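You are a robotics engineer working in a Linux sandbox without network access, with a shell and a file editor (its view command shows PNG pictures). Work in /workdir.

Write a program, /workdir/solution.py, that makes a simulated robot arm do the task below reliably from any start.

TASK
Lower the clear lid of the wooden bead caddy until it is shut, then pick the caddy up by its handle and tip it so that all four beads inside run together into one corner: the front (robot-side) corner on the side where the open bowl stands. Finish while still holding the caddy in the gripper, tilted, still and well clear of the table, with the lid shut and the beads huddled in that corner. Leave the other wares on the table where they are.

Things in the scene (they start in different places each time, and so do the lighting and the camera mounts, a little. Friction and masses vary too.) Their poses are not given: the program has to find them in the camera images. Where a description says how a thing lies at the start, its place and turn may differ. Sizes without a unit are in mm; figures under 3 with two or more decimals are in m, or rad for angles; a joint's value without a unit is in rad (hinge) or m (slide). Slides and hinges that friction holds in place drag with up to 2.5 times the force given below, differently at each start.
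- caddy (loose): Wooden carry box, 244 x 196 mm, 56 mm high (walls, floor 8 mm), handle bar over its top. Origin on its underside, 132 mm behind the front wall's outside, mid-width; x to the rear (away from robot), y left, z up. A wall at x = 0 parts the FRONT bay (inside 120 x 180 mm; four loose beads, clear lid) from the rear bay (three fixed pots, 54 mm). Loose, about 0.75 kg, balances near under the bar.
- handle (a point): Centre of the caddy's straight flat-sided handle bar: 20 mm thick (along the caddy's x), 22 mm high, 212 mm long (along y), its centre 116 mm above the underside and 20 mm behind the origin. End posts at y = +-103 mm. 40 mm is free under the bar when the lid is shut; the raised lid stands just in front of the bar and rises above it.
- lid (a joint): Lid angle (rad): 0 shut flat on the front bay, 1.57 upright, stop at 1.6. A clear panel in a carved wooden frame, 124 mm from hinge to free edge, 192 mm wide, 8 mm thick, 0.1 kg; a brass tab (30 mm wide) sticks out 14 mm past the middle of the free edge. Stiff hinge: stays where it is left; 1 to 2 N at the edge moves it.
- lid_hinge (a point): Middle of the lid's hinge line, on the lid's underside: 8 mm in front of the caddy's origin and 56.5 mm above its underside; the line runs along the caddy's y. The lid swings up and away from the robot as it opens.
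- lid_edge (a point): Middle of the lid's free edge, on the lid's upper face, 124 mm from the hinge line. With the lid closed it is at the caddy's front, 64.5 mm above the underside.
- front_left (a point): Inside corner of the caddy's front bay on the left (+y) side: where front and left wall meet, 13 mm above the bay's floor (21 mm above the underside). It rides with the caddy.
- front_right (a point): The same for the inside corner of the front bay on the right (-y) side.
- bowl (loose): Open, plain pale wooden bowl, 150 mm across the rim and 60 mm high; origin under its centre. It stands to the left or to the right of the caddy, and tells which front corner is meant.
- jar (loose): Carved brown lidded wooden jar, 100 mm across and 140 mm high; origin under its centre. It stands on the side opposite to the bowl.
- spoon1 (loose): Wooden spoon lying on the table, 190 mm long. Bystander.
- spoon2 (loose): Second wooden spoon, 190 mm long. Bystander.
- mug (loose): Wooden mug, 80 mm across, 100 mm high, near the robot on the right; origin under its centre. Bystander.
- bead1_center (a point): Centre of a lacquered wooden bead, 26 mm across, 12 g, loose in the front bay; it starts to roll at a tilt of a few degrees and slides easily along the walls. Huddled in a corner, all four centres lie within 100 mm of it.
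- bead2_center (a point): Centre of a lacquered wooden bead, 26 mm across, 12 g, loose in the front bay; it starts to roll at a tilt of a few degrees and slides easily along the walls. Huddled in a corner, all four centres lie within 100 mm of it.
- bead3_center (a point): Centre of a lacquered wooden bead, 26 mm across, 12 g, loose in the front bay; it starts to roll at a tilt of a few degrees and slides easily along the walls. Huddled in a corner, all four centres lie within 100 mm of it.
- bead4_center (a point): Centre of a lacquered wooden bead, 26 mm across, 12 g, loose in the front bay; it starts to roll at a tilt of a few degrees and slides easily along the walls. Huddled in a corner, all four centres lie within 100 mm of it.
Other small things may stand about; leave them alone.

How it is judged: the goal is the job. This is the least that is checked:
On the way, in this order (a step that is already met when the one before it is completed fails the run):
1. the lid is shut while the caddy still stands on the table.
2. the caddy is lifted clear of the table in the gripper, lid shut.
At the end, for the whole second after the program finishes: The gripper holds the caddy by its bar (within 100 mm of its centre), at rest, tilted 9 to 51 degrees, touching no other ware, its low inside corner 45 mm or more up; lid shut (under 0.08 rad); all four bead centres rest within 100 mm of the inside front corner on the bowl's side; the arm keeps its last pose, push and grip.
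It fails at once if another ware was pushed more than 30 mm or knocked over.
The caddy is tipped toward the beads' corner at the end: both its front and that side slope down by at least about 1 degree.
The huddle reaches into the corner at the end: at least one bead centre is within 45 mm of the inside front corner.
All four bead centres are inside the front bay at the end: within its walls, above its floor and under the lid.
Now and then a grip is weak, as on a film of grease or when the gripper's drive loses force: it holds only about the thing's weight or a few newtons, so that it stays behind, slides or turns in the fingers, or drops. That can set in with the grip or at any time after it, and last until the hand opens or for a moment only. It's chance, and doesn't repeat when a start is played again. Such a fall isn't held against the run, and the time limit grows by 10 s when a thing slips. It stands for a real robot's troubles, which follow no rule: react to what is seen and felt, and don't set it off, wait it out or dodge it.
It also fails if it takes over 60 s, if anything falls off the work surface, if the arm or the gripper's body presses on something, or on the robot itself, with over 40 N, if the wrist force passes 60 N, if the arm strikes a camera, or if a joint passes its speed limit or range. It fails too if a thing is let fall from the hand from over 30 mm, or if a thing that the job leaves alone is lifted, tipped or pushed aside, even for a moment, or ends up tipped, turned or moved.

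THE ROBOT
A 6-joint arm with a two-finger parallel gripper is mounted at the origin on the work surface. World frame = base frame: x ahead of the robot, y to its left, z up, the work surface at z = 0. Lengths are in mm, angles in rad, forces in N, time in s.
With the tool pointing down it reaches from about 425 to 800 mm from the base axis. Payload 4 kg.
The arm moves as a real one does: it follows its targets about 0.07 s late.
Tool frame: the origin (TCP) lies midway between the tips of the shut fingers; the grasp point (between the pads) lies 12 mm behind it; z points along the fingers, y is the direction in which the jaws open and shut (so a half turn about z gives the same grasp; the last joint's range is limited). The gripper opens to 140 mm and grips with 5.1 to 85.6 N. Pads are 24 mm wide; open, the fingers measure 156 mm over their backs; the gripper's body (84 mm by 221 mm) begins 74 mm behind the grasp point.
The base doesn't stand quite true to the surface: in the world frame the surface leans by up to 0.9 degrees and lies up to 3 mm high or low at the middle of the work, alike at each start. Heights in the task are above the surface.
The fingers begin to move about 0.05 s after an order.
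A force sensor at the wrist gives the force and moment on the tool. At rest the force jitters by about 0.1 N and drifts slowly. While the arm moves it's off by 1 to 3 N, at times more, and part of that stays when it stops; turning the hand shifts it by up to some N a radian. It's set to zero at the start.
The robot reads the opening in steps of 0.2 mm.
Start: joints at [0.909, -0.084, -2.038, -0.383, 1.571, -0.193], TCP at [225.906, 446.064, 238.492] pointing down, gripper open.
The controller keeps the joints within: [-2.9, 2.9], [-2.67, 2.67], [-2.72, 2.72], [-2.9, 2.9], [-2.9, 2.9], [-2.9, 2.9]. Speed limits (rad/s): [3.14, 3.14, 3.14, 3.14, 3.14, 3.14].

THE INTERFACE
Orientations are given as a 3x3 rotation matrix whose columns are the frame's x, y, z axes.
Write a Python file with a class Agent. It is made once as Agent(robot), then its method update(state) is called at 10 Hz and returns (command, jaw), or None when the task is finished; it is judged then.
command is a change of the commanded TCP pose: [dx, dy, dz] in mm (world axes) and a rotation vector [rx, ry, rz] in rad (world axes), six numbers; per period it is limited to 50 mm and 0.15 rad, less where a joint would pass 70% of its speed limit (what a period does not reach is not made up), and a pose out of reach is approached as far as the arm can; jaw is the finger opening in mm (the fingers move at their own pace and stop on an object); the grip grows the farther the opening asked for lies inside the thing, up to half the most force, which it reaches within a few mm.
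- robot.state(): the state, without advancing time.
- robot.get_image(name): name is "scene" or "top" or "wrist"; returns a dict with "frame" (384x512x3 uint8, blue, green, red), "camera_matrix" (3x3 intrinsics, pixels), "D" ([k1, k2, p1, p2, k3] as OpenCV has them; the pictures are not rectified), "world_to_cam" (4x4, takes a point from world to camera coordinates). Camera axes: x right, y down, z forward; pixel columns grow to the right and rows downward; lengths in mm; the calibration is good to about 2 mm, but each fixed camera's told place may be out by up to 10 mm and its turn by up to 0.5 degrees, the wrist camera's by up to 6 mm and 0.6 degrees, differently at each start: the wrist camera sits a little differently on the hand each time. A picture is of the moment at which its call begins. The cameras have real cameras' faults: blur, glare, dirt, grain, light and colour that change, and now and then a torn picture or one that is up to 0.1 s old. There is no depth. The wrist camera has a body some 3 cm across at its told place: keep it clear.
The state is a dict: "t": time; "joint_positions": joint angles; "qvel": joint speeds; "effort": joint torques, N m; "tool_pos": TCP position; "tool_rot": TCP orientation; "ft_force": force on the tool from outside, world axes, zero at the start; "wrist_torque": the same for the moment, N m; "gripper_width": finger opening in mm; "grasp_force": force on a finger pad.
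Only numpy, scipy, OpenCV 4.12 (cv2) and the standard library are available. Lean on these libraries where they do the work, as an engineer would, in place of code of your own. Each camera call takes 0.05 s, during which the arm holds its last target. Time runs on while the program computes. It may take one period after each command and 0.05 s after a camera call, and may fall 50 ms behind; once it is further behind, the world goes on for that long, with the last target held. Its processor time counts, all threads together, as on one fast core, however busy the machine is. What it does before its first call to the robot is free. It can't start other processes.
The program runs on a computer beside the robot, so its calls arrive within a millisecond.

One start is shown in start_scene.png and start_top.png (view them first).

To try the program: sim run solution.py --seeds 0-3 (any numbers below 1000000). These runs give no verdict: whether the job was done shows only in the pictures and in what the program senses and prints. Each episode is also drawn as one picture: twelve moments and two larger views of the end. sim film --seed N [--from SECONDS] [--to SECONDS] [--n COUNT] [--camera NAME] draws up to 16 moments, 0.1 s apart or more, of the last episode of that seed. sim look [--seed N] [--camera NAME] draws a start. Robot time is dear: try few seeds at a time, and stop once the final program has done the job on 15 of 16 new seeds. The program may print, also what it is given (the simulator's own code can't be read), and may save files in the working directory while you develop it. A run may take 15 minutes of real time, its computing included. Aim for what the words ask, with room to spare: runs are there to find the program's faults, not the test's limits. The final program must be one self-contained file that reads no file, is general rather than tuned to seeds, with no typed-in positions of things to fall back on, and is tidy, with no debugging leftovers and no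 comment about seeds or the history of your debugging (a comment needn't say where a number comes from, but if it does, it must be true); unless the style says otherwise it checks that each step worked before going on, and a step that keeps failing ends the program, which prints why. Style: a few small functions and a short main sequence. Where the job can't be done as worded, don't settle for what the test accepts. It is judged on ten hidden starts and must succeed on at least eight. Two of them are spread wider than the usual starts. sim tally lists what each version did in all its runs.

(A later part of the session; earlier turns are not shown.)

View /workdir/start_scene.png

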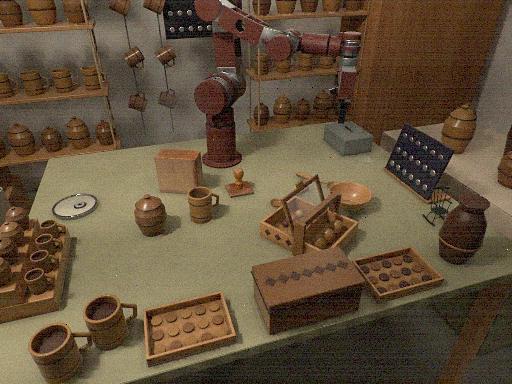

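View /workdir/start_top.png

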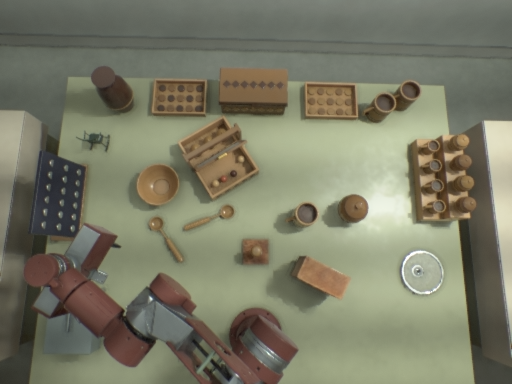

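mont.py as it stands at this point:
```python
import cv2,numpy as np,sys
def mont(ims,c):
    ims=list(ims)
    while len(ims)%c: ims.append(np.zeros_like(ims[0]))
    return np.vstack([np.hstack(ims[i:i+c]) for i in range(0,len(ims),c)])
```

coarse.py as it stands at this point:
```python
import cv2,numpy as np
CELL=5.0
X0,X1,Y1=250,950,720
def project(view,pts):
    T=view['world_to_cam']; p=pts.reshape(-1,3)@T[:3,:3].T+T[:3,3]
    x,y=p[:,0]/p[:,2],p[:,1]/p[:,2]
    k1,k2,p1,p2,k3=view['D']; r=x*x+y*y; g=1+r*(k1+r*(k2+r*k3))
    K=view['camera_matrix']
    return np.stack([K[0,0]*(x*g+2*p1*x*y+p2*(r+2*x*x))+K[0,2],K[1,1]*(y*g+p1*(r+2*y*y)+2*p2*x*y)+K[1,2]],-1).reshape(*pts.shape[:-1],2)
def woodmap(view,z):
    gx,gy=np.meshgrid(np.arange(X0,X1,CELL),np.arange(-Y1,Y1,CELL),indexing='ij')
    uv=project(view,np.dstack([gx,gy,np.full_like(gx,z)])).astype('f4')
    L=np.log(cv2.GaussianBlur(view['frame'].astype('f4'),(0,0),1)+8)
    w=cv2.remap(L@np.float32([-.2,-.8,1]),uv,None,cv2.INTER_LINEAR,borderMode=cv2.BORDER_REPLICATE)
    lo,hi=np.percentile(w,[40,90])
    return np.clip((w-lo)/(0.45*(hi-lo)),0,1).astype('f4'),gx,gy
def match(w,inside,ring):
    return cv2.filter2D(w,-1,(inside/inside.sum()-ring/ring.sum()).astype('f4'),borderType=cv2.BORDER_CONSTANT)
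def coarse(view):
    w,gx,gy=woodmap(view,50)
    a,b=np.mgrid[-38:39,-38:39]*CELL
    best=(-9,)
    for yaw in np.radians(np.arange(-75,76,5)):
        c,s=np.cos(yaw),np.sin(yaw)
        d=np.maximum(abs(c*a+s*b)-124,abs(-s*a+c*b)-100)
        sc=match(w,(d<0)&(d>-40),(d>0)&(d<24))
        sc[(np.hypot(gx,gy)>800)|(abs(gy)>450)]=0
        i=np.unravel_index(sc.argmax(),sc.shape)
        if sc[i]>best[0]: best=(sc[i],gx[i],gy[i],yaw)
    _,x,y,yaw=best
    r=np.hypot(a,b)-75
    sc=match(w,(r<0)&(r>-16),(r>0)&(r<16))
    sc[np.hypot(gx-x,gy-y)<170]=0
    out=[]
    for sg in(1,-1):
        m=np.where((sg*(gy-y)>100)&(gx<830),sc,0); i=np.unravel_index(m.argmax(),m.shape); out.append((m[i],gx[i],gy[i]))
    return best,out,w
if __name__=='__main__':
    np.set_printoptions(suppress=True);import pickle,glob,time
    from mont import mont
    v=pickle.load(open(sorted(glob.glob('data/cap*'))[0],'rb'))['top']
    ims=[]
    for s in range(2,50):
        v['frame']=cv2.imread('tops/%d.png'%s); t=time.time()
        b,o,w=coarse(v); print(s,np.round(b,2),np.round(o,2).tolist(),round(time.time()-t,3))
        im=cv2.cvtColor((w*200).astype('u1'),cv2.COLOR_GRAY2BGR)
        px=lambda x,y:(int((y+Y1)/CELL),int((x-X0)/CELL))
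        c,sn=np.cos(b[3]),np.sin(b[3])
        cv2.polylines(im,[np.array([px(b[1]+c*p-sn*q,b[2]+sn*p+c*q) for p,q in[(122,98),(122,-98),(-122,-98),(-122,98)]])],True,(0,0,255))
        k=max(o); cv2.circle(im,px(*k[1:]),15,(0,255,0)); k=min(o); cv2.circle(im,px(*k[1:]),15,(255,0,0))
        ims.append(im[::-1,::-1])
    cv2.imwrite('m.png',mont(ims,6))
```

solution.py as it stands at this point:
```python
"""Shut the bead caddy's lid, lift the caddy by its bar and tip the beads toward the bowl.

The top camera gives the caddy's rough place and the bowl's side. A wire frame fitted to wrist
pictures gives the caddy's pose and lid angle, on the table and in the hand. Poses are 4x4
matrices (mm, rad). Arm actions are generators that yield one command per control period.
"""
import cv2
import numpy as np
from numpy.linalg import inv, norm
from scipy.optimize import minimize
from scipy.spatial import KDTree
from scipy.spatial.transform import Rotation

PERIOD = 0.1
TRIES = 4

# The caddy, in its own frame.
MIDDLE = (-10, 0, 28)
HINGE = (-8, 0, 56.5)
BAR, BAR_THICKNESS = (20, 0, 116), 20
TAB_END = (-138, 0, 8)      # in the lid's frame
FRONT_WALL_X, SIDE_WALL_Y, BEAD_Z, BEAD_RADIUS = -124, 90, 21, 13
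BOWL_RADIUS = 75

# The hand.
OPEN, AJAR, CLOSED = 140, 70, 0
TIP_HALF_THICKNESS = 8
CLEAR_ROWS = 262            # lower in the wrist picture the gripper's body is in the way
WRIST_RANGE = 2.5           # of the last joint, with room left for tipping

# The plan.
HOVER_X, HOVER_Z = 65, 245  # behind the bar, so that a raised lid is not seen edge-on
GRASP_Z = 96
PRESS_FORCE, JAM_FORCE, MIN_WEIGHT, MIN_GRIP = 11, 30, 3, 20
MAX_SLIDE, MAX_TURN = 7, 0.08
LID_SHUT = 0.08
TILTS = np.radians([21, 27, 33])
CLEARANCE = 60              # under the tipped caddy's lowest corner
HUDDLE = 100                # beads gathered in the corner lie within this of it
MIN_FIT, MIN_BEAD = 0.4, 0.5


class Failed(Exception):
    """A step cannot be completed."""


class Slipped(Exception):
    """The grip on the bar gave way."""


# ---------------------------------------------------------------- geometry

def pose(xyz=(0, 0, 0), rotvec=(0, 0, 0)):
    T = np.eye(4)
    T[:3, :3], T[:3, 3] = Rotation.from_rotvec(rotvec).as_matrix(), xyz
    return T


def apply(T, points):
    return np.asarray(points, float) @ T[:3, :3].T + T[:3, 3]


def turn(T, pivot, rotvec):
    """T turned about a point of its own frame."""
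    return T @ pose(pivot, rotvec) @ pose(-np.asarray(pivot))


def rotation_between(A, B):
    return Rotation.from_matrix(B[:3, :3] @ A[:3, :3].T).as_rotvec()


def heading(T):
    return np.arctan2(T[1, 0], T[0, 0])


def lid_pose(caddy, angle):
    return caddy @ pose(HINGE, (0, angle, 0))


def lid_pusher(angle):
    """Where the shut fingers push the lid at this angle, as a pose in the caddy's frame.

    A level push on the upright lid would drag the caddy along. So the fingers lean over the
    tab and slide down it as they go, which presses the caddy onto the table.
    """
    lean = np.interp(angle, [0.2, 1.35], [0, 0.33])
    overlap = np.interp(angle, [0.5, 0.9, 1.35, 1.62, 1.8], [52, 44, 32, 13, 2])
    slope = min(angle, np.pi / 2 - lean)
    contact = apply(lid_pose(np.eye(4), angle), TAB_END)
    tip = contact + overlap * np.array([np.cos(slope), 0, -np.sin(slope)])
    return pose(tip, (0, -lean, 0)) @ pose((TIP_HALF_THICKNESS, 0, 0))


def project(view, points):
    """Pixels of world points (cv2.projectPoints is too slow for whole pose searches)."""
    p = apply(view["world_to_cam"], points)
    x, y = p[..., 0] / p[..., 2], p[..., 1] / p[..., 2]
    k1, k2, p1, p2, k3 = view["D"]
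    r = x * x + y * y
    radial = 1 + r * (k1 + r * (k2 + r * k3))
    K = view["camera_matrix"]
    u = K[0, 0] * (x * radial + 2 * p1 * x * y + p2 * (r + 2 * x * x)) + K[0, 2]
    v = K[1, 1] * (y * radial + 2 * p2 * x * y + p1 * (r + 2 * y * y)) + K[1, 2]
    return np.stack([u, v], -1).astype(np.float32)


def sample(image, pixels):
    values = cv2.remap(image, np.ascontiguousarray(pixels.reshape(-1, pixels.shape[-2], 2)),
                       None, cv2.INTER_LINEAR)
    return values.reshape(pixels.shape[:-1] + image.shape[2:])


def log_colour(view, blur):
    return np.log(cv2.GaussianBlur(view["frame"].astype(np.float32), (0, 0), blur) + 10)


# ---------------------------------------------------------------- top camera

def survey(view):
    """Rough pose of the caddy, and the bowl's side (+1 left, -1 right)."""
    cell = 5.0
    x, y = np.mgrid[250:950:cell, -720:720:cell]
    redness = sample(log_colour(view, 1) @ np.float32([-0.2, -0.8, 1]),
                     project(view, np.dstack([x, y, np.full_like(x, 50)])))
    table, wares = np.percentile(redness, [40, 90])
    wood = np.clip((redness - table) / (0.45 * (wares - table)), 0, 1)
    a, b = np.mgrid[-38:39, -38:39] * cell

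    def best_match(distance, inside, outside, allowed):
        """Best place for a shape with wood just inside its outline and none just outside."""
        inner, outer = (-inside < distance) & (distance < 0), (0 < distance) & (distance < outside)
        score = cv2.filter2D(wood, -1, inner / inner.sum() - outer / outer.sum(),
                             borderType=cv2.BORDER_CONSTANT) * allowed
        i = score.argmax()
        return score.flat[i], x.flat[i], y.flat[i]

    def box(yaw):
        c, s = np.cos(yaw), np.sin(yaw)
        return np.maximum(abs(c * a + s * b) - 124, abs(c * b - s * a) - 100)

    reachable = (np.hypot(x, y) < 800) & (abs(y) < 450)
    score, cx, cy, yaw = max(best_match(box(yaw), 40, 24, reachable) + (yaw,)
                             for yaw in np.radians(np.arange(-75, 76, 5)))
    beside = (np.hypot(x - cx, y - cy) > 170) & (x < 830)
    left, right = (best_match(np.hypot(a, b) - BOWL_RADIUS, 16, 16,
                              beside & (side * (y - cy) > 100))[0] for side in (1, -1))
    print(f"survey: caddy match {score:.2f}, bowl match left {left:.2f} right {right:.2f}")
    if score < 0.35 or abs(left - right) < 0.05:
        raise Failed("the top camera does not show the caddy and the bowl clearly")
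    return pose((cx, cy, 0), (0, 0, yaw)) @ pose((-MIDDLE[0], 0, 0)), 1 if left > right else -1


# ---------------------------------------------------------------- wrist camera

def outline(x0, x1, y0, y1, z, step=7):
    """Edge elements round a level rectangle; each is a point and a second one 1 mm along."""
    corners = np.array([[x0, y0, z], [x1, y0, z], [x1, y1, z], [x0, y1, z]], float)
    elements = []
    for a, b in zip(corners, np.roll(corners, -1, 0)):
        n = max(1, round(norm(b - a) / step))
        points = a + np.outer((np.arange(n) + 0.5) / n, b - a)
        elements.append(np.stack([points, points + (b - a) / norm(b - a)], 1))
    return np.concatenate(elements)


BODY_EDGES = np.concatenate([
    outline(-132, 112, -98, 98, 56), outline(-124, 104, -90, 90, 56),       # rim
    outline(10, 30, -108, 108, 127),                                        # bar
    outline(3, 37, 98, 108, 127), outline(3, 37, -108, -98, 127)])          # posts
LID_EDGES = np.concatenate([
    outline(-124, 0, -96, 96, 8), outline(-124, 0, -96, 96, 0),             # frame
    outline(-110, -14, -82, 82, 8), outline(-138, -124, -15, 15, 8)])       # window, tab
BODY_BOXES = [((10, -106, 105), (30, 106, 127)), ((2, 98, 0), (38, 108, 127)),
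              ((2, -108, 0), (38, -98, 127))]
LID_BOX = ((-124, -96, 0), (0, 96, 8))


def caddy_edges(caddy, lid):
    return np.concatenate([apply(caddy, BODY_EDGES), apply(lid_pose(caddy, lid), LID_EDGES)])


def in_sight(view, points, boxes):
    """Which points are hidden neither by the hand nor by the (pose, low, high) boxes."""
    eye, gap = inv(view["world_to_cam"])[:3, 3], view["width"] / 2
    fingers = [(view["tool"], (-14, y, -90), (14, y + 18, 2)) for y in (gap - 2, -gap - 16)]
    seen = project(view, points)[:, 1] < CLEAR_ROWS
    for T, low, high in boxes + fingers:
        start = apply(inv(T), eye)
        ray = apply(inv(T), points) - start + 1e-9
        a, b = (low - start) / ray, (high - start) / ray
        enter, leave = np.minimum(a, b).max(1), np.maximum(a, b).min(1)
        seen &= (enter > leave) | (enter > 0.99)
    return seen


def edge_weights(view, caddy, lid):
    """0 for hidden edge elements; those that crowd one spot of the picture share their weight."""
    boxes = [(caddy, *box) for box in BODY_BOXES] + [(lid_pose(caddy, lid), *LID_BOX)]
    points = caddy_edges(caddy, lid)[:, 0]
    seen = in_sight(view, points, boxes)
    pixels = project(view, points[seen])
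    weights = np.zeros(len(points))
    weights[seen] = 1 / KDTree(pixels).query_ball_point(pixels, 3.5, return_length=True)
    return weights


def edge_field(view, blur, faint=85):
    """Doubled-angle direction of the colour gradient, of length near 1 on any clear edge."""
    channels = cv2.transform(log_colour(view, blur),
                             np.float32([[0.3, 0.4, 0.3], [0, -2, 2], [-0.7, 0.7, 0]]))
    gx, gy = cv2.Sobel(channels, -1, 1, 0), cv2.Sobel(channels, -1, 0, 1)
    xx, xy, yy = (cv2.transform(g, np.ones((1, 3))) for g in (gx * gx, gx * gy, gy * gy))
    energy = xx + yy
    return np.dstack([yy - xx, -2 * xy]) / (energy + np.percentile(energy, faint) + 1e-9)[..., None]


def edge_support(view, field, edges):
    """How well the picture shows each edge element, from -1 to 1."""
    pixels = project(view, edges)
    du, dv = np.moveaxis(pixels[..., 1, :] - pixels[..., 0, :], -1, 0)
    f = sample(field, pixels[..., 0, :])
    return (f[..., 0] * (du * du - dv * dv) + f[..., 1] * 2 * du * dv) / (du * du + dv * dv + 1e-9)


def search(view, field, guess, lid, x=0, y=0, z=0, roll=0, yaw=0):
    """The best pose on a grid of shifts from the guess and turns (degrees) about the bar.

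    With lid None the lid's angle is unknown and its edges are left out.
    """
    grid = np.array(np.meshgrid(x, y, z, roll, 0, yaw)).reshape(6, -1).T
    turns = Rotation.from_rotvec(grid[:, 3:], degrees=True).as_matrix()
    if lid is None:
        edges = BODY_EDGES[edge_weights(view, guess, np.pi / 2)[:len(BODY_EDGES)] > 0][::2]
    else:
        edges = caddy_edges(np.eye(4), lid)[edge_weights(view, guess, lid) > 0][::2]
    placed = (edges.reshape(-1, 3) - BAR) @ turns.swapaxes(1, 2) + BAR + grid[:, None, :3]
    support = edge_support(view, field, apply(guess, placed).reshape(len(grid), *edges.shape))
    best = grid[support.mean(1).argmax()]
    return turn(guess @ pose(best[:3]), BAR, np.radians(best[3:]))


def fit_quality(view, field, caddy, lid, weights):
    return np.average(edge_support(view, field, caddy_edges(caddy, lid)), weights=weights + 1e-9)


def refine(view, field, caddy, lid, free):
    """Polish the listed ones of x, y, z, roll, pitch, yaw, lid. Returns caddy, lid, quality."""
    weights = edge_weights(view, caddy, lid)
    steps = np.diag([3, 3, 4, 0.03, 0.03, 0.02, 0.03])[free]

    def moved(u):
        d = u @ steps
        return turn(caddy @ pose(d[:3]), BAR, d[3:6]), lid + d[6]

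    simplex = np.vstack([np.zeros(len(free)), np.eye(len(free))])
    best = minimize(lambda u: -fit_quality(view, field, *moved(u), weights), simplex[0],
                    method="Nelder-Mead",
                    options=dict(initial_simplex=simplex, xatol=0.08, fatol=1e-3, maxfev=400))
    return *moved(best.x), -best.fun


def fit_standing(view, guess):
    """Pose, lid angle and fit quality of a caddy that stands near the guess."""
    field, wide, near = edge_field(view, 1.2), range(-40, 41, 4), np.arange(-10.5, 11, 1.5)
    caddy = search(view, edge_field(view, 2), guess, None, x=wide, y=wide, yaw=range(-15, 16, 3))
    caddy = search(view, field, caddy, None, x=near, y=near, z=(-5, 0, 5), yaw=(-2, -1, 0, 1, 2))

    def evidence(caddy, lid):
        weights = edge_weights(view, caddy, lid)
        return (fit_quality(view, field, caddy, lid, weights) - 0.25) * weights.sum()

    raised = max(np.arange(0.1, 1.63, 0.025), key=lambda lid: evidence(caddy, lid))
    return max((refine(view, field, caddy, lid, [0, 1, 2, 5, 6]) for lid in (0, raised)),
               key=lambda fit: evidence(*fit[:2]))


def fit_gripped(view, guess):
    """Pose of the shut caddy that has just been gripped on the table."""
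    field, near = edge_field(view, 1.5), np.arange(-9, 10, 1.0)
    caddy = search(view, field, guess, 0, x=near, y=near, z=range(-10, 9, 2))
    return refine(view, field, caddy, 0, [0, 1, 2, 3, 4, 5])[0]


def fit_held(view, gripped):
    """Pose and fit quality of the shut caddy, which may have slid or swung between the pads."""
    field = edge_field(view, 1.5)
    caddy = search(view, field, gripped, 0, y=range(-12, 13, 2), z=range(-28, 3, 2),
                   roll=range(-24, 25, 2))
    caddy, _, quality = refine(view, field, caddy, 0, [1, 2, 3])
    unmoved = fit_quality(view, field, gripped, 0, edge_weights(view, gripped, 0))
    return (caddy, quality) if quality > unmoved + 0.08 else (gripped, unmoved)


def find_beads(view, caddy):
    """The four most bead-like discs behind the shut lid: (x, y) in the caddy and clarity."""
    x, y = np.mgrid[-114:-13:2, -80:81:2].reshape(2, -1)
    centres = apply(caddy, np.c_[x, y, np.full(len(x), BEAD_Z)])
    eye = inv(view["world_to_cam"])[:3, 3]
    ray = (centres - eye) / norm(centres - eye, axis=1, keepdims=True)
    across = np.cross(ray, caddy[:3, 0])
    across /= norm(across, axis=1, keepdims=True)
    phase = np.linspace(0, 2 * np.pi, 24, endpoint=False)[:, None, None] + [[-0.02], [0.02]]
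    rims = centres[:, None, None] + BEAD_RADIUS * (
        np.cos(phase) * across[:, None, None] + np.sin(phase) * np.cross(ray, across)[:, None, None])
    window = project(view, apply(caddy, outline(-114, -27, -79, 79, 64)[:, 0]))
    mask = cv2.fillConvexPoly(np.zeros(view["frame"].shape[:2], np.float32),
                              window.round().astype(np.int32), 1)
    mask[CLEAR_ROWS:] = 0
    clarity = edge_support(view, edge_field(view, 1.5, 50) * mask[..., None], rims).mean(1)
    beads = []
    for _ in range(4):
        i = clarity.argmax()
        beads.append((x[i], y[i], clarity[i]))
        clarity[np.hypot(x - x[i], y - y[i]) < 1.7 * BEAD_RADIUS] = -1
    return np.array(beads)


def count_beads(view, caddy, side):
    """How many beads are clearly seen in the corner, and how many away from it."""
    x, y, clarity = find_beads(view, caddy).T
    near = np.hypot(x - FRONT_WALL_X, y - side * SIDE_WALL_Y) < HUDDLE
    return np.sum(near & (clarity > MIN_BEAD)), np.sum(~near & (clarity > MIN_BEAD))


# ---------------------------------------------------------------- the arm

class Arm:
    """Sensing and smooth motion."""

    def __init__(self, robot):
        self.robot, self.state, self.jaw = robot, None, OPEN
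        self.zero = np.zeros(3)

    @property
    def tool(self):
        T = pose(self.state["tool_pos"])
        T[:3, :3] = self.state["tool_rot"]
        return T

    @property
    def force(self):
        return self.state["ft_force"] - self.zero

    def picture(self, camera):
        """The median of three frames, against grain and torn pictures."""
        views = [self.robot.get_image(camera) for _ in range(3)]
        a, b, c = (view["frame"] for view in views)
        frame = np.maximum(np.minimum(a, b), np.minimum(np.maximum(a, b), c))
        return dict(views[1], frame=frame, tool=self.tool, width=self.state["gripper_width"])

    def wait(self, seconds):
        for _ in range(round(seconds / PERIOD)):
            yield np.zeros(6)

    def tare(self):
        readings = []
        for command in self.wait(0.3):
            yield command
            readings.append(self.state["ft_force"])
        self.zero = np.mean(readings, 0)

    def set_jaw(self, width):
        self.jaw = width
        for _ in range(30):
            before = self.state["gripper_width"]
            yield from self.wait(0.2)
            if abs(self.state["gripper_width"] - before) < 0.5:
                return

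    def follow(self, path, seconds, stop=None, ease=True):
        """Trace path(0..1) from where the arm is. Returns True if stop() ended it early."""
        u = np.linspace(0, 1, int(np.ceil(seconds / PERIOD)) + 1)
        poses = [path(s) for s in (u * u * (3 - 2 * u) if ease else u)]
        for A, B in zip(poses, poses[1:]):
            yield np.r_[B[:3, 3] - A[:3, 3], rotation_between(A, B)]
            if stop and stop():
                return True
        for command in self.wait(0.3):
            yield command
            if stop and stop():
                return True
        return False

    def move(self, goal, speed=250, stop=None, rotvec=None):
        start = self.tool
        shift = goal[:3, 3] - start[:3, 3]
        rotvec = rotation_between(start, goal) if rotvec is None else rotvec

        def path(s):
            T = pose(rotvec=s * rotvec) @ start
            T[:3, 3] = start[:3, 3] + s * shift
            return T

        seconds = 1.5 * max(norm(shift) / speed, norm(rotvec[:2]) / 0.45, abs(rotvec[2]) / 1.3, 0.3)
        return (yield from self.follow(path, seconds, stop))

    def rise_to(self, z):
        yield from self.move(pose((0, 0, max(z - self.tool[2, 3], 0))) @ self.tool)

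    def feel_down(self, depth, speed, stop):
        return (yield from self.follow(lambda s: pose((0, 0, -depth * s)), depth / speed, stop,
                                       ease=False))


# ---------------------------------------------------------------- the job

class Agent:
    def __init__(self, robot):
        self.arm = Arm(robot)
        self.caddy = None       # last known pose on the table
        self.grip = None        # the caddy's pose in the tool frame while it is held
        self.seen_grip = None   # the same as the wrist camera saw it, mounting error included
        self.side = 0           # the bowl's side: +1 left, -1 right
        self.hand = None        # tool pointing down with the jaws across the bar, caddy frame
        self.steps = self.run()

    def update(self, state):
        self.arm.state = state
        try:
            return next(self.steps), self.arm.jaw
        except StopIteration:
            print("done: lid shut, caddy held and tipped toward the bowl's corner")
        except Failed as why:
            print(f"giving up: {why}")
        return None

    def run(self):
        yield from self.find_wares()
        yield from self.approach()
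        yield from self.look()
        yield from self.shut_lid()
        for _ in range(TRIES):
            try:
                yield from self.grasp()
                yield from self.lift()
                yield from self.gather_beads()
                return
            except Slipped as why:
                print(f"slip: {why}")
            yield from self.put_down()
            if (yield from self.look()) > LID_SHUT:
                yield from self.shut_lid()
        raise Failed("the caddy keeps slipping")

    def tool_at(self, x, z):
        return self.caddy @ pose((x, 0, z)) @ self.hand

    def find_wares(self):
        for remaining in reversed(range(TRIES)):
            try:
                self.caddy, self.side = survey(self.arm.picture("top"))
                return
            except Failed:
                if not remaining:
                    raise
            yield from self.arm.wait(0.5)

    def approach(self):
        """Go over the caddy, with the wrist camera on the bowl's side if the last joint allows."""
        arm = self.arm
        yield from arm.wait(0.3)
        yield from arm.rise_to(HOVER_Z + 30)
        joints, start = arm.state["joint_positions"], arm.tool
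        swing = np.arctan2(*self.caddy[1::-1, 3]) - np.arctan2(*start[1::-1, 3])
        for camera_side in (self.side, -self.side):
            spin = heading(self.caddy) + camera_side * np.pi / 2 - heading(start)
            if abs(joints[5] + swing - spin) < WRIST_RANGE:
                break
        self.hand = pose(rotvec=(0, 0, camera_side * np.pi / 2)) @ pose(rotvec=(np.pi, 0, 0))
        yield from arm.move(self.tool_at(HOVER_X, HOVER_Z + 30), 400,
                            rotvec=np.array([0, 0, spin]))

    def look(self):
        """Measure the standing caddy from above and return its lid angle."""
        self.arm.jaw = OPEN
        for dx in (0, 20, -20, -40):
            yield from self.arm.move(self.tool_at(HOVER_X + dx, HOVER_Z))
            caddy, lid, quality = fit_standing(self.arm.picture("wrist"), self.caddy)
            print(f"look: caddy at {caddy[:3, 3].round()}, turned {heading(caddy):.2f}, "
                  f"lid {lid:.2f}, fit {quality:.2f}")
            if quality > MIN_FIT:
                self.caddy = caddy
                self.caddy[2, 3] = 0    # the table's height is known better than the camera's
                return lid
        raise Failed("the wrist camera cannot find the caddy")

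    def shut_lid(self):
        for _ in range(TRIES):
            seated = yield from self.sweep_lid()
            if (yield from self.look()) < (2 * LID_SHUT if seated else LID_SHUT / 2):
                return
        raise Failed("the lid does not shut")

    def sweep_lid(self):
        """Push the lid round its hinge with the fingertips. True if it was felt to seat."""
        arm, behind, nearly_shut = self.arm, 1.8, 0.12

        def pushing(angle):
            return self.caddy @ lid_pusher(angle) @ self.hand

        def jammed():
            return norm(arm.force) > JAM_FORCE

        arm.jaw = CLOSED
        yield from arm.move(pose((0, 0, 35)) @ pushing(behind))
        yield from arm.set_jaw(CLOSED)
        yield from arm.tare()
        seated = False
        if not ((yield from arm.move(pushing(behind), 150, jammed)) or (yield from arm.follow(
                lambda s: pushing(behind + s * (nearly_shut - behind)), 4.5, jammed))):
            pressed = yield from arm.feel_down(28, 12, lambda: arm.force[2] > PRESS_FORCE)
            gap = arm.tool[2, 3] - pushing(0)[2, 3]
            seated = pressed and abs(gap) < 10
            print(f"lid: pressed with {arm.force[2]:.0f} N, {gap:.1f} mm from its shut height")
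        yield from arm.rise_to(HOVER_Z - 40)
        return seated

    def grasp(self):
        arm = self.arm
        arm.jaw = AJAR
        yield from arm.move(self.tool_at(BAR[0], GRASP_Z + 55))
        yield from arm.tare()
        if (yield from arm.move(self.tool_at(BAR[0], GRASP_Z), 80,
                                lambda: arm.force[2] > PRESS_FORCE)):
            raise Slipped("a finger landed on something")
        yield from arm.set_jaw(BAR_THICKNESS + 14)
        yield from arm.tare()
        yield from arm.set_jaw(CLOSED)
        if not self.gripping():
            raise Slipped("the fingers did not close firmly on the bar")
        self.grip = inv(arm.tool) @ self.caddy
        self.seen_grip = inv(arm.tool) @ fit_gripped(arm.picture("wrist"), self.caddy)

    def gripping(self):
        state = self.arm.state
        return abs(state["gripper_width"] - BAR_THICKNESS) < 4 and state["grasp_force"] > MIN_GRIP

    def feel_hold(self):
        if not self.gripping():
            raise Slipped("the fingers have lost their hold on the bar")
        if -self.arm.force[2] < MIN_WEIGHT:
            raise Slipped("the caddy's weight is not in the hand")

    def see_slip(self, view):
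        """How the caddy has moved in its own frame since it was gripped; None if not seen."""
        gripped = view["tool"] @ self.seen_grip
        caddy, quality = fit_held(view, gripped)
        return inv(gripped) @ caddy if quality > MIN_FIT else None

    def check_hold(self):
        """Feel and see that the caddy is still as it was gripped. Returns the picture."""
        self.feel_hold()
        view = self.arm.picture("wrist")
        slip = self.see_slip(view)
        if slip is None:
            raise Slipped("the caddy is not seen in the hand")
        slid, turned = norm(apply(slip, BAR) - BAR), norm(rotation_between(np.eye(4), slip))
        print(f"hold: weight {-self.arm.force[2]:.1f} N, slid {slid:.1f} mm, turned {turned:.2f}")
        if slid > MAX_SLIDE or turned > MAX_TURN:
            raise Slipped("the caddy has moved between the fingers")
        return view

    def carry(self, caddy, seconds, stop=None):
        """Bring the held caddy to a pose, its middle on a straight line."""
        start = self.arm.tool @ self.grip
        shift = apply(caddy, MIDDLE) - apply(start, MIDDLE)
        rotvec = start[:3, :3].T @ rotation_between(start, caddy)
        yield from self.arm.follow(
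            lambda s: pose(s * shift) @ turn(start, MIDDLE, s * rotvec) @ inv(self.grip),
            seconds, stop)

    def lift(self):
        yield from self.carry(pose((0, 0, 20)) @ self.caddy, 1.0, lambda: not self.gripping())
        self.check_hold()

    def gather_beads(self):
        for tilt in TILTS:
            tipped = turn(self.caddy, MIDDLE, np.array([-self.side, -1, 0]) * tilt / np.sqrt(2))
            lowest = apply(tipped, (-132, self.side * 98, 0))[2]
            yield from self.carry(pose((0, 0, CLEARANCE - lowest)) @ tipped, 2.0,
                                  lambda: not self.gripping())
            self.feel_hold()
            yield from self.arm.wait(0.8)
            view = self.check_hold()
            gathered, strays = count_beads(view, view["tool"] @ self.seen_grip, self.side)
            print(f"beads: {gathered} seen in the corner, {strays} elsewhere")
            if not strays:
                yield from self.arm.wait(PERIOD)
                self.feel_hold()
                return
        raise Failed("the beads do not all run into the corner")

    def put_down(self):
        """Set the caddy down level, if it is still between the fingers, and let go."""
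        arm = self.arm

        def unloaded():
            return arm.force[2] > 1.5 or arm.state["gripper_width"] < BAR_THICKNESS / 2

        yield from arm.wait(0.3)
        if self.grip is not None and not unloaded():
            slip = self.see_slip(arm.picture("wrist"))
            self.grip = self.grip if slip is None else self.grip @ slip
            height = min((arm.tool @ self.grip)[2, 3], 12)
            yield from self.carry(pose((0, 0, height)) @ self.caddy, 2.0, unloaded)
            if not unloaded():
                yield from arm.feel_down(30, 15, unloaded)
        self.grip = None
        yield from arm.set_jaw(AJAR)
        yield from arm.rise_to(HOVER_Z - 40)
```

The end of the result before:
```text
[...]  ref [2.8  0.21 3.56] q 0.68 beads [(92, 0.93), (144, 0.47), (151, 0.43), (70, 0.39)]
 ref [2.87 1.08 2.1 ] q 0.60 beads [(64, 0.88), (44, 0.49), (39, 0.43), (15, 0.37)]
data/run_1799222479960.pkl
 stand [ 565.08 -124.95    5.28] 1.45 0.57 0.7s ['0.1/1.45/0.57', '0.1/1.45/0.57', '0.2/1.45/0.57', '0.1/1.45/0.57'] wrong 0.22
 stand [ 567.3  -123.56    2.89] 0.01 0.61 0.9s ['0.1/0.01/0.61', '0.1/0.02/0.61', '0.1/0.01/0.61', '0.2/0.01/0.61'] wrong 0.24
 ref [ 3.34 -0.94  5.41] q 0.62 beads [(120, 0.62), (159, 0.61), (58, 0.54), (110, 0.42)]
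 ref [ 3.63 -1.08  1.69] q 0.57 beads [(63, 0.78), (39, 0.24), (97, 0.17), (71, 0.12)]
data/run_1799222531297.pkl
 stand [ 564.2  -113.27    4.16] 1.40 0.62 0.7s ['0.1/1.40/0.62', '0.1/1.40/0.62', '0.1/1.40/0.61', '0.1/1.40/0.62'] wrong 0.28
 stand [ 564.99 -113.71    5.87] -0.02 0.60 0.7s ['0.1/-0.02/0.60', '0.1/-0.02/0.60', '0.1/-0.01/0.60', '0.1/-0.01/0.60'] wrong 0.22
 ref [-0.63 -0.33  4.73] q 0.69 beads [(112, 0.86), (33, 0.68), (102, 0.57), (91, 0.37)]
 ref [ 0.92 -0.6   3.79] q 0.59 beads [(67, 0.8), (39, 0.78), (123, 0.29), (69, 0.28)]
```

```bash
cd /workdir; mkdir -p scenes; time (for s in $(seq 50 89); do p=$(sim look --seed $s --camera top | cut -d' ' -f2); mv $p tops/$s.png; done; for s in $(seq 2 89); do p=$(sim look --seed $s --camera scene | cut -d' ' -f2); mv $p scenes/$s.png; done)
python3 - <<'E'
s=open('solution.py').read()
def rep(a,b):
    global s
    assert s.count(a)==1,a
    s=s.replace(a,b)
def between(a,b,new):
    global s
    i=s.index(a); j=s.index(b,i) if b else len(s); s=s[:i]+new+s[j:]
between("# ---------------------------------------------------------------- top camera","# ---------------------------------------------------------------- wrist",'''# ---------------------------------------------------------------- fixed cameras

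CELL = 5.0
MAP_X, MAP_Y = np.mgrid[250:950:CELL, -720:720:CELL]
STAMP_X, STAMP_Y = np.mgrid[-38:39, -38:39] * CELL


def wood_map(view):
    """The picture laid flat at rim height: 1 on wood, 0 on the table."""
    redness = sample(log_colour(view, 1) @ np.float32([-0.2, -0.8, 1]),
                     project(view, np.dstack([MAP_X, MAP_Y, np.full_like(MAP_X, 55)])))
    table, wares = np.percentile(redness, [40, 90])
    return np.clip((redness - table) / (0.45 * (wares - table)), 0, 1)


def contrast(wood, inner, outer):
    """At each place, how much more wood lies under the inner stamp than under the outer."""
    return cv2.filter2D(wood, -1, inner / inner.sum() - outer / outer.sum(),
                        borderType=cv2.BORDER_CONSTANT)


def find_caddy(wood):
    """Rough pose of the caddy, and the score of the match."""
    reachable = (np.hypot(MAP_X, MAP_Y) < 800) & (abs(MAP_Y) < 450)
    matches = []
    for yaw in np.radians(np.arange(-75, 76, 5)):
        c, s = np.cos(yaw), np.sin(yaw)
        d = np.maximum(abs(c * STAMP_X + s * STAMP_Y) - 124, abs(c * STAMP_Y - s * STAMP_X) - 100)
        score = contrast(wood, (-40 < d) & (d < 0), (0 < d) & (d < 24)) * reachable
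        matches.append((score.max(), MAP_X.flat[score.argmax()], MAP_Y.flat[score.argmax()], yaw))
    score, x, y, yaw = max(matches)
    return pose((x, y, 0), (0, 0, yaw)) @ pose((-MIDDLE[0], 0, 0)), score


def bowl_vote(wood, caddy):
    """How much better a bowl-sized wooden disc fits left of the caddy than right of it."""
    d = np.hypot(STAMP_X, STAMP_Y) - BOWL_RADIUS
    sector = np.round(np.arctan2(STAMP_Y, STAMP_X) * 6 / np.pi) % 12
    arcs = [contrast(wood, (-16 < d) & (d < 0) & (sector == k), (0 < d) & (d < 16) & (sector == k))
            for k in range(12)]
    score = np.sort(arcs, 0)[2:7].mean(0)       # the weaker arcs, bar two that touch a neighbour
    dx, dy = MAP_X - caddy[0, 3], MAP_Y - caddy[1, 3]
    score *= (np.hypot(dx, dy) > 170) & (MAP_X < 830)
    return score[dy > 100].max() - score[dy < -100].max()


''')
between("        for remaining in","    def approach",'''        for _ in range(TRIES):
            top, scene = (wood_map(self.arm.picture(name)) for name in ("top", "scene"))
            self.caddy, match = find_caddy(top)
            vote = bowl_vote(top, self.caddy) + 0.5 * bowl_vote(scene, self.caddy)
            print(f"survey: caddy match {match:.2f}, bowl vote {vote:+.2f} (left is positive)")
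            if match > 0.35 and abs(vote) > 0.05:
                self.side = 1 if vote > 0 else -1
                return
            yield from self.arm.wait(0.5)
        raise Failed("the fixed cameras do not show the caddy and the bowl clearly")

''')
rep("The top camera gives","The fixed cameras give")
rep("""        for dx in (0, 20, -20, -40):
            yield from self.arm.move(self.tool_at(HOVER_X + dx, HOVER_Z))
            caddy, lid, quality = fit_standing(self.arm.picture("wrist"), self.caddy)
""","""        for dx, dy in ((0, 0), (-20, 0), (-65, 0), (0, 65), (0, -65), (65, 0)):
            guess = self.caddy @ pose((dx, dy, 0))
            yield from self.arm.move(guess @ pose((HOVER_X, 0, HOVER_Z)) @ self.hand)
            caddy, lid, quality = fit_standing(self.arm.picture("wrist"), guess)
""")
open('solution.py','w').write(s)
E
cat > ev5.py <<'E'
import pickle,glob
from solution import *
from mont import mont
d=pickle.load(open(sorted(glob.glob('data/cap*'))[0],'rb')); ims=[]; o=[]
for s in range(2,90):
    t=wood_map(dict(d['top'],frame=cv2.imread('tops/%d.png'%s))); c=wood_map(dict(d['scene'],frame=cv2.imread('scenes/%d.png'%s)))
    P,m=find_caddy(t); a,b=bowl_vote(t,P),bowl_vote(c,P); o.append('%d: m%.2f %+.2f %+.2f r%d'%(s,m,a,b,norm(P[:2,3])))
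    im=cv2.cvtColor((t*200).astype('u1'),cv2.COLOR_GRAY2BGR)
    q=apply(P,[[112,98,0],[112,-98,0],[-132,-98,0],[-132,98,0]]); cv2.polylines(im,[np.c_[(q[:,1]+720)/5,(q[:,0]-250)/5].astype(int)],True,(0,0,255))
    im=im[::-1,::-1].copy(); cv2.putText(im,str(s),(10 if a+.5*b>0 else 250,20),0,.7,(0,255,0),2); ims.append(im)
for i in range(0,len(o),4): print(' | '.join(o[i:i+4]))
cv2.imwrite('m.png',mont(ims,8))
E
python3 ev5.py
```

View /workdir/m.png

```text
2: m0.65 -0.40 -0.45 r600 | 3: m0.63 +0.29 +0.18 r604 | 4: m0.65 +0.46 +0.01 r593 | 5: m0.71 -0.46 -0.35 r583
6: m0.61 -0.41 -0.57 r603 | 7: m0.62 +0.25 +0.03 r640 | 8: m0.63 -0.37 -0.44 r577 | 9: m0.71 +0.49 +0.18 r596
10: m0.56 -0.42 -0.33 r643 | 11: m0.70 -0.03 -0.57 r561 | 12: m0.61 +0.40 -0.11 r625 | 13: m0.67 -0.52 -0.56 r626
14: m0.66 +0.30 +0.26 r602 | 15: m0.65 +0.33 +0.11 r618 | 16: m0.76 -0.59 -0.60 r538 | 17: m0.57 -0.36 -0.44 r625
18: m0.65 -0.46 -0.53 r568 | 19: m0.65 -0.59 -0.56 r615 | 20: m0.58 -0.43 -0.50 r633 | 21: m0.58 +0.44 +0.33 r599
22: m0.59 -0.34 -0.24 r562 | 23: m0.74 +0.31 +0.12 r582 | 24: m0.60 -0.45 -0.47 r614 | 25: m0.77 -0.31 -0.61 r604
26: m0.64 -0.52 -0.52 r612 | 27: m0.70 -0.42 -0.47 r582 | 28: m0.59 +0.31 -0.10 r622 | 29: m0.52 -0.38 -0.23 r624
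30: m0.64 +0.34 +0.20 r540 | 31: m0.59 +0.44 +0.10 r619 | 32: m0.59 +0.66 -0.12 r615 | 33: m0.48 -0.33 -0.52 r641
34: m0.65 -0.57 -0.40 r609 | 35: m0.60 -0.32 -0.49 r568 | 36: m0.73 +0.31 +0.12 r540 | 37: m0.67 +0.49 +0.39 r550
38: m0.67 +0.31 +0.08 r615 | 39: m0.71 -0.68 -0.57 r622 | 40: m0.69 -0.43 -0.45 r561 | 41: m0.55 +0.27 +0.02 r585
42: m0.63 -0.31 -0.35 r616 | 43: m0.58 +0.28 -0.03 r573 | 44: m0.63 +0.62 +0.33 r570 | 45: m0.59 -0.33 -0.27 r589
46: m0.63 -0.46 -0.47 r580 | 47: m0.67 -0.24 -0.48 r620 | 48: m0.62 -0.41 -0.21 r563 | 49: m0.63 +0.43 +0.18 r591
50: m0.57 +0.26 +0.23 r634 | 51: m0.65 +0.44 -0.01 r584 | 52: m0.67 -0.41 -0.30 r556 | 53: m0.60 +0.23 +0.16 r572
54: m0.64 +0.45 +0.31 r609 | 55: m0.60 +0.39 +0.39 r635 | 56: m0.53 -0.33 -0.55 r624 | 57: m0.67 -0.42 -0.52 r566
58: m0.70 +0.31 +0.00 r561 | 59: m0.60 -0.32 -0.51 r602 | 60: m0.64 -0.62 -0.61 r636 | 61: m0.74 +0.40 +0.11 r594
62: m0.72 -0.43 -0.19 r574 | 63: m0.54 +0.46 +0.19 r628 | 64: m0.61 +0.45 +0.25 r550 | 65: m0.61 -0.41 -0.43 r585
66: m0.62 +0.05 +0.26 r578 | 67: m0.60 +0.40 +0.11 r614 | 68: m0.67 +0.18 +0.20 r576 | 69: m0.62 -0.47 -0.58 r605
70: m0.63 +0.37 +0.08 r609 | 71: m0.61 -0.37 -0.41 r576 | 72: m0.60 +0.43 +0.29 r577 | 73: m0.67 -0.54 -0.35 r605
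74: m0.58 -0.37 -0.22 r632 | 75: m0.75 -0.57 -0.49 r625 | 76: m0.54 +0.29 +0.15 r628 | 77: m0.63 -0.39 -0.21 r629
78: m0.53 -0.35 -0.55 r671 | 79: m0.51 -0.57 -0.52 r611 | 80: m0.70 +0.25 +0.16 r600 | 81: m0.61 -0.55 -0.48 r621
82: m0.55 -0.32 -0.40 r631 | 83: m0.58 +0.35 +0.01 r627 | 84: m0.61 +0.28 -0.11 r642 | 85: m0.61 -0.43 -0.49 r600
86: m0.65 -0.48 -0.56 r572 | 87: m0.59 +0.36 +0.24 r610 | 88: m0.66 -0.49 -0.52 r631 | 89: m0.63 +0.49 +0.36 r559

real	9m3.860s
user	0m6.458s
sys	0m2.852s
```

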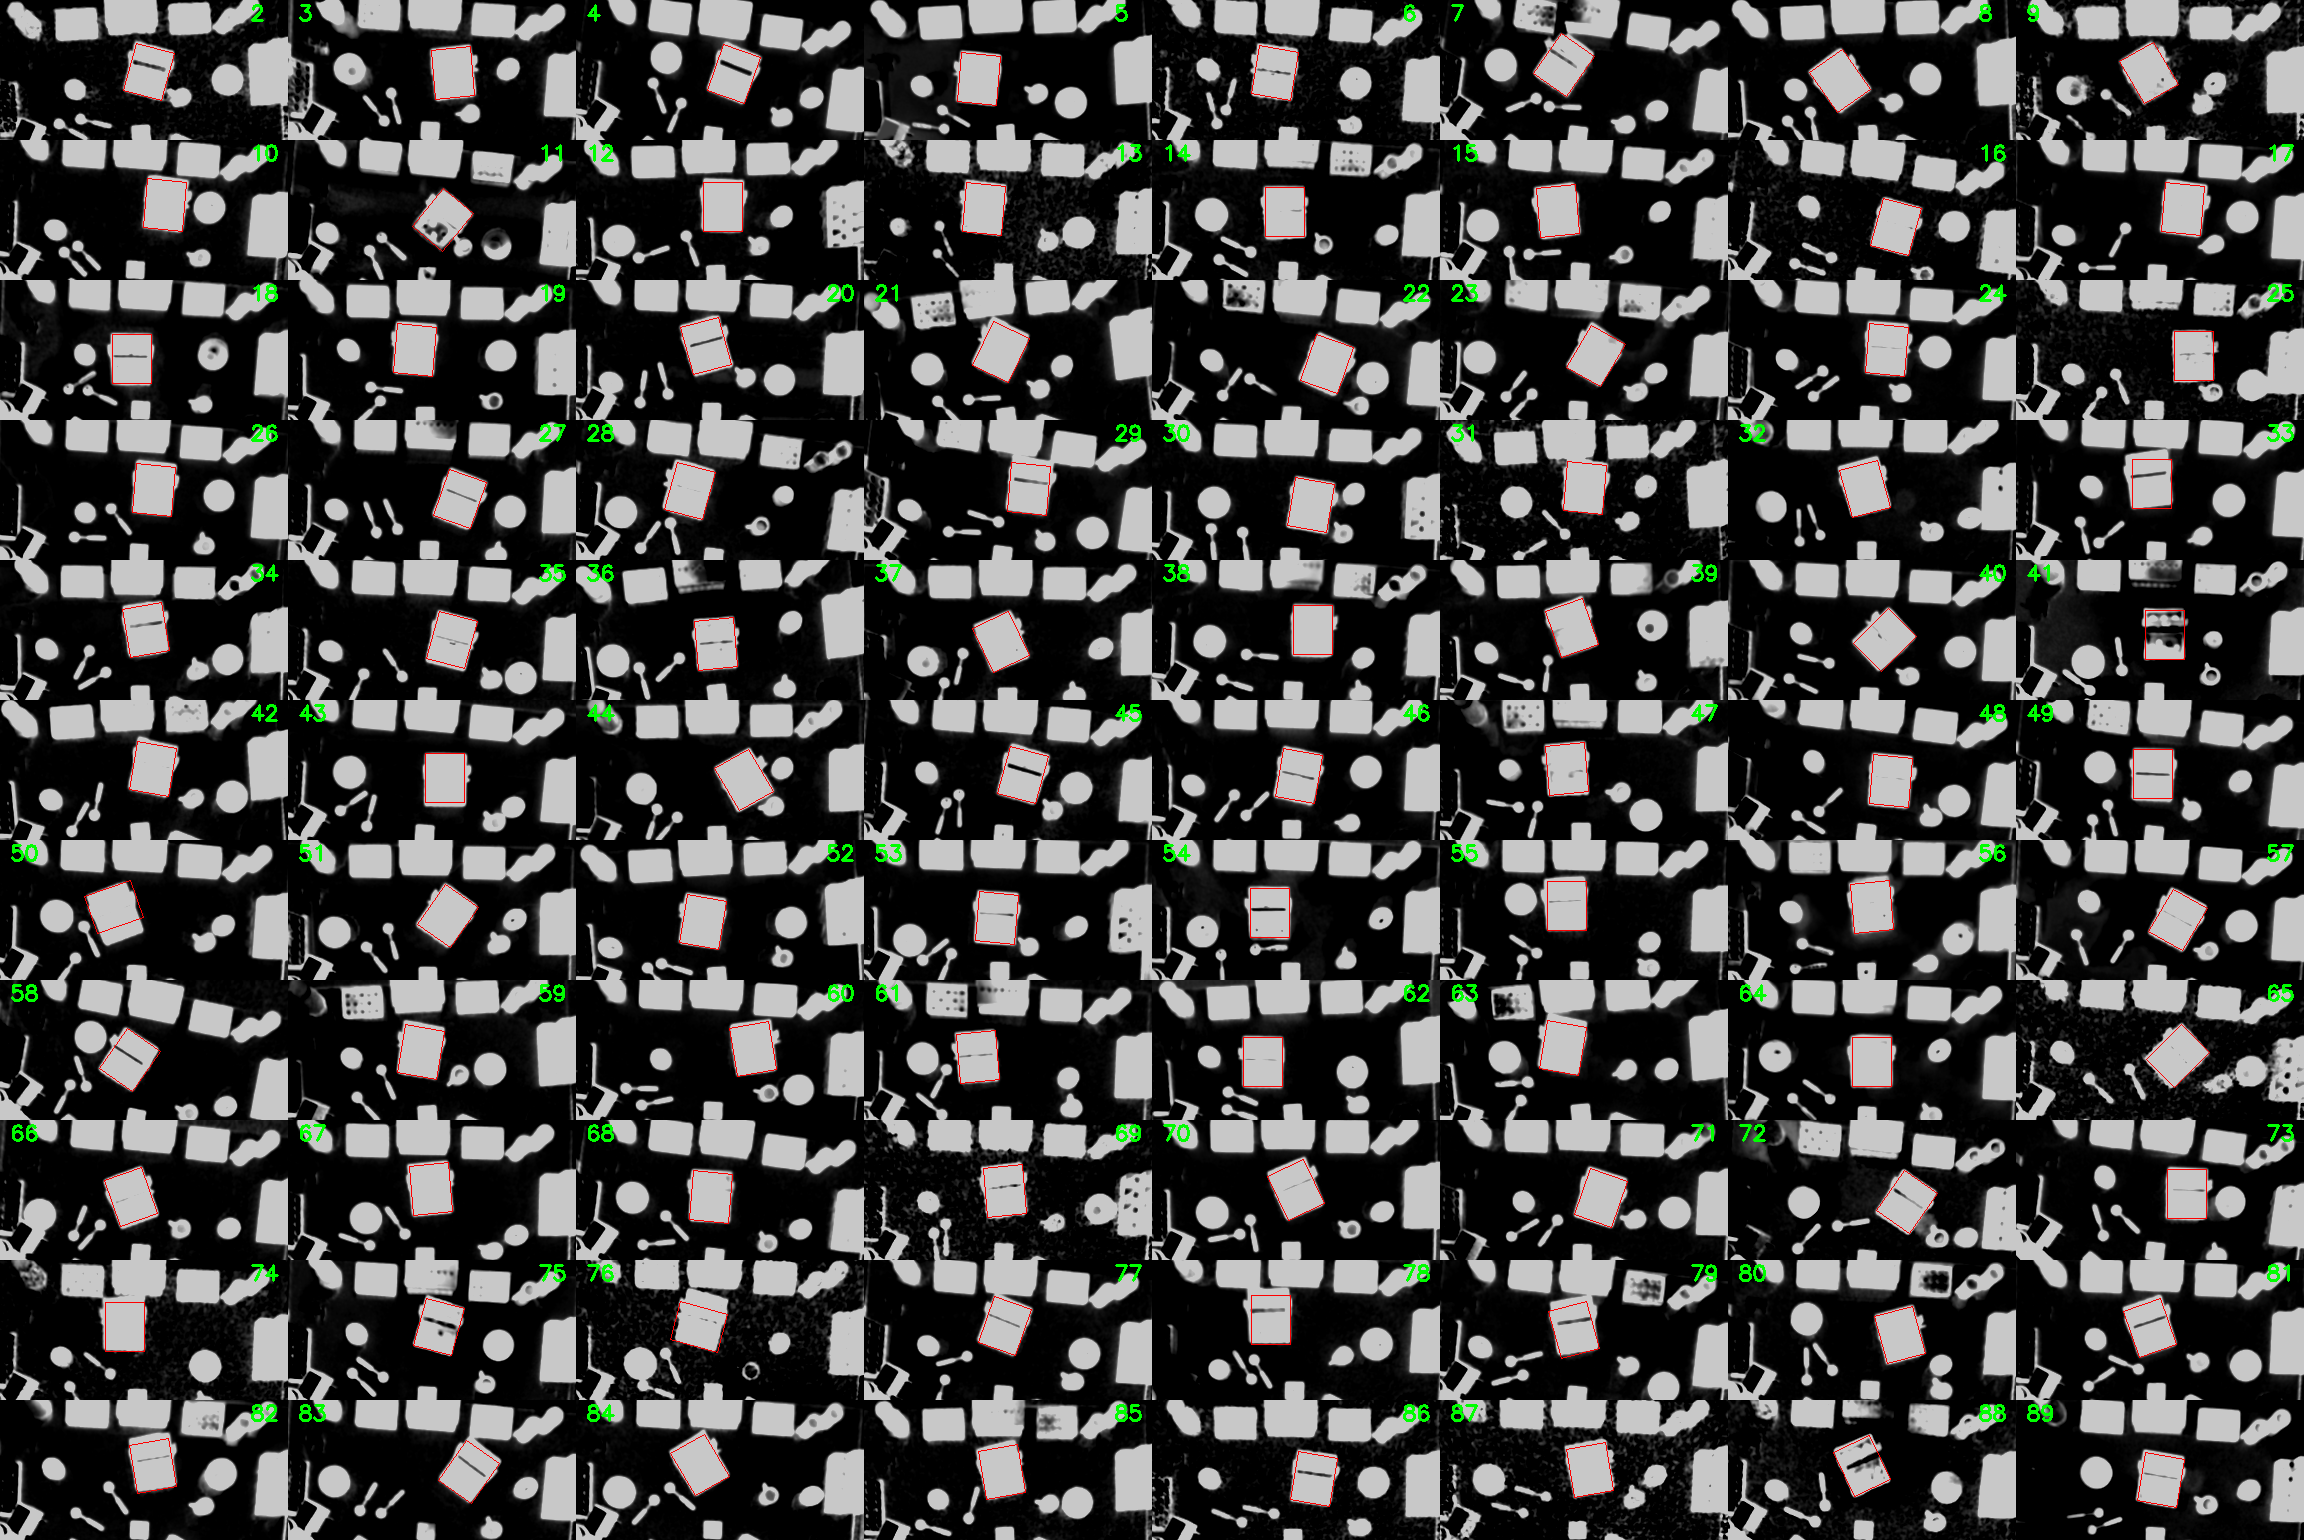

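```bash
cd /workdir; cat > ev6.py <<'E'
import pickle,glob
from solution import *
from multiprocessing import Pool
cv2.setNumThreads(1)
d=pickle.load(open(sorted(glob.glob('data/cap*'))[0],'rb'))
reach=(np.hypot(MAP_X, MAP_Y) < 800) & (abs(MAP_Y) < 450)
def one(s):
    w=wood_map(dict(d['top'],frame=cv2.imread('tops/%d.png'%s))); out=[]
    for L,W,post in((124,100,0),(130,103,0),(134,104,0),(130,102,1),(134,103,1)):
        M=[]
        for yaw in np.arange(-90,90,5):
            c,sn=np.cos(np.radians(yaw)),np.sin(np.radians(yaw)); a=c*STAMP_X+sn*STAMP_Y; b=c*STAMP_Y-sn*STAMP_X
            D=np.maximum(abs(a)-L,abs(b)-W); o=(0<D)&(D<24)
            if post: o&=~((a>0)&(a<90))
            M.append(((contrast(w,(-40<D)&(D<0),o)*reach).max(),yaw))
        g=max(m for m in M if abs(m[1])<=50); bad=max(m for m in M if abs(m[1]-g[1])>45 and abs(m[1]-g[1])<135)
        out.append(g[0]-bad[0])
    return out
with Pool(4) as p: R=np.array(p.map(one,range(2,90)))
np.set_printoptions(precision=3,suppress=True); print(np.sort(R,0)[:6],np.argsort(R,0)[:6]+2,R.mean(0))
E
OMP_NUM_THREADS=1 python3 ev6.py
```

```text
[[-0.071  0.117  0.149  0.061  0.109]
 [-0.053  0.123  0.164  0.062  0.119]
 [-0.045  0.125  0.171  0.081  0.152]
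 [-0.034  0.14   0.192  0.091  0.153]
 [-0.014  0.14   0.209  0.106  0.156]
 [-0.008  0.142  0.212  0.109  0.161]] [[33 33 78 33 29]
 [43 29 29 29 78]
 [76 76 41 79 33]
 [50 63 74 76 79]
 [79 79 33 63 74]
 [78 78 79 78 41]] [0.082 0.265 0.309 0.239 0.283]
```

```bash
cd /workdir; python3 - <<'E'
s=open('solution.py').read()
def rep(a,b):
    global s
    assert s.count(a)==1,a
    s=s.replace(a,b)
rep("""        d = np.maximum(abs(c * STAMP_X + s * STAMP_Y) - 124, abs(c * STAMP_Y - s * STAMP_X) - 100)
""","""        # Walls and posts seen in perspective make the silhouette larger than the footprint.
        d = np.maximum(abs(c * STAMP_X + s * STAMP_Y) - 134, abs(c * STAMP_Y - s * STAMP_X) - 104)
""")
open('solution.py','w').write(s)
E
cat solution.py tail.py > dev.py; sim run dev.py --seeds 100-105
```

```text
seed 100: ran (27.71 s, 0.96 s of it while the program computed)
  peaks (forces smoothed over 0.04 s; joint_speed as a share of its limit): {'wrist_N': 15.21, 'joint_speed': 0.3}
  printed:
    data/run_1799223296598.pkl
    survey: caddy match 0.72, bowl vote +0.20 (left is positive)
    look: caddy at [618.  20.   0.], turned -0.52, lid 1.53, fit 0.57
    lid: pressed with 15 N, -0.4 mm from its shut height
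    look: caddy at [620.  20.   1.], turned -0.52, lid -0.00, fit 0.62
    hold: weight 7.6 N, slid 0.0 mm, turned 0.00
    hold: weight 7.7 N, slid 0.0 mm, turned 0.00
    beads: 0 seen in the corner, 0 elsewhere
    done: lid shut, caddy held and tipped toward the bowl's corner
seed 101: ran (28.15 s, 1.2 s of it while the program computed)
  peaks (forces smoothed over 0.04 s; joint_speed as a share of its limit): {'wrist_N': 15.1, 'joint_speed': 0.29}
  printed:
    data/run_1799223296695.pkl
    survey: caddy match 0.76, bowl vote -0.64 (left is positive)
    look: caddy at [615. -12.   3.], turned 0.41, lid 1.29, fit 0.69
    lid: pressed with 14 N, -0.8 mm from its shut height
    look: caddy at [615. -13.   3.], turned 0.41, lid -0.00, fit 0.57
    hold: weight 7.2 N, slid 0.0 mm, turned 0.00
    hold: weight 7.2 N, slid 0.0 mm, turned 0.00
    beads: 2 seen in the corner, 0 elsewhere
    done: lid shut, caddy held and tipped toward the bowl's corner
seed 102: ran (28.13 s, 1.18 s of it while the program computed)
  peaks (forces smoothed over 0.04 s; joint_speed as a share of its limit): {'wrist_N': 16.62, 'joint_speed': 0.32}
  printed:
    data/run_1799223296287.pkl
    survey: caddy match 0.81, bowl vote +0.33 (left is positive)
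    look: caddy at [607. -70.  -5.], turned -0.62, lid 1.49, fit 0.63
    lid: pressed with 14 N, -0.7 mm from its shut height
    look: caddy at [610. -71.  -5.], turned -0.62, lid -0.03, fit 0.69
    hold: weight 7.5 N, slid 4.1 mm, turned 0.01
    hold: weight 8.0 N, slid 5.9 mm, turned 0.01
    beads: 1 seen in the corner, 0 elsewhere
    done: lid shut, caddy held and tipped toward the bowl's corner
seed 103: ran (28.08 s, 1.13 s of it while the program computed)
  peaks (forces smoothed over 0.04 s; joint_speed as a share of its limit): {'wrist_N': 13.11, 'joint_speed': 0.32}
  printed:
    data/run_1799223296593.pkl
    survey: caddy match 0.77, bowl vote +0.66 (left is positive)
    look: caddy at [ 607. -115.   -0.], turned -0.14, lid 1.23, fit 0.72
    lid: pressed with 12 N, -1.2 mm from its shut height
    look: caddy at [ 609. -116.   -1.], turned -0.14, lid 0.01, fit 0.65
    hold: weight 7.7 N, slid 0.0 mm, turned 0.00
    hold: weight 7.8 N, slid 0.0 mm, turned 0.00
    beads: 0 seen in the corner, 0 elsewhere
    done: lid shut, caddy held and tipped toward the bowl's corner
seed 104: ran (27.23 s, 0.78 s of it while the program computed)
  peaks (forces smoothed over 0.04 s; joint_speed as a share of its limit): {'wrist_N': 14.71, 'joint_speed': 0.34}
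  printed:
    data/run_1799223347616.pkl
    survey: caddy match 0.81, bowl vote +0.31 (left is positive)
    look: caddy at [578.  41.   2.], turned -0.02, lid 1.27, fit 0.66
    lid: pressed with 13 N, -1.2 mm from its shut height
    look: caddy at [579.  41.   4.], turned -0.02, lid -0.03, fit 0.58
    hold: weight 7.7 N, slid 0.0 mm, turned 0.00
    hold: weight 7.8 N, slid 0.0 mm, turned 0.00
    beads: 1 seen in the corner, 0 elsewhere
    done: lid shut, caddy held and tipped toward the bowl's corner
seed 105: ran (28.07 s, 0.72 s of it while the program computed)
  peaks (forces smoothed over 0.04 s; joint_speed as a share of its limit): {'wrist_N': 16.16, 'joint_speed': 0.34}
  printed:
    data/run_1799223348285.pkl
    survey: caddy match 0.81, bowl vote -0.69 (left is positive)
    look: caddy at [627.  39.   1.], turned 0.08, lid 1.31, fit 0.58
    lid: pressed with 15 N, -0.5 mm from its shut height
    look: caddy at [628.  38.   2.], turned 0.08, lid -0.03, fit 0.61
    hold: weight 6.9 N, slid 0.0 mm, turned 0.00
    hold: weight 7.0 N, slid 0.0 mm, turned 0.00
    beads: 1 seen in the corner, 0 elsewhere
    done: lid shut, caddy held and tipped toward the bowl's corner
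seed 100 drawn, picture: /workdir/pics/film_22_100.png
seed 101 drawn, picture: /workdir/pics/film_22_101.png
seed 102 drawn, picture: /workdir/pics/film_22_102.png
seed 103 drawn, picture: /workdir/pics/film_22_103.png
seed 104 drawn, picture: /workdir/pics/film_22_104.png
seed 105 drawn, picture: /workdir/pics/film_22_105.png
6 run
```

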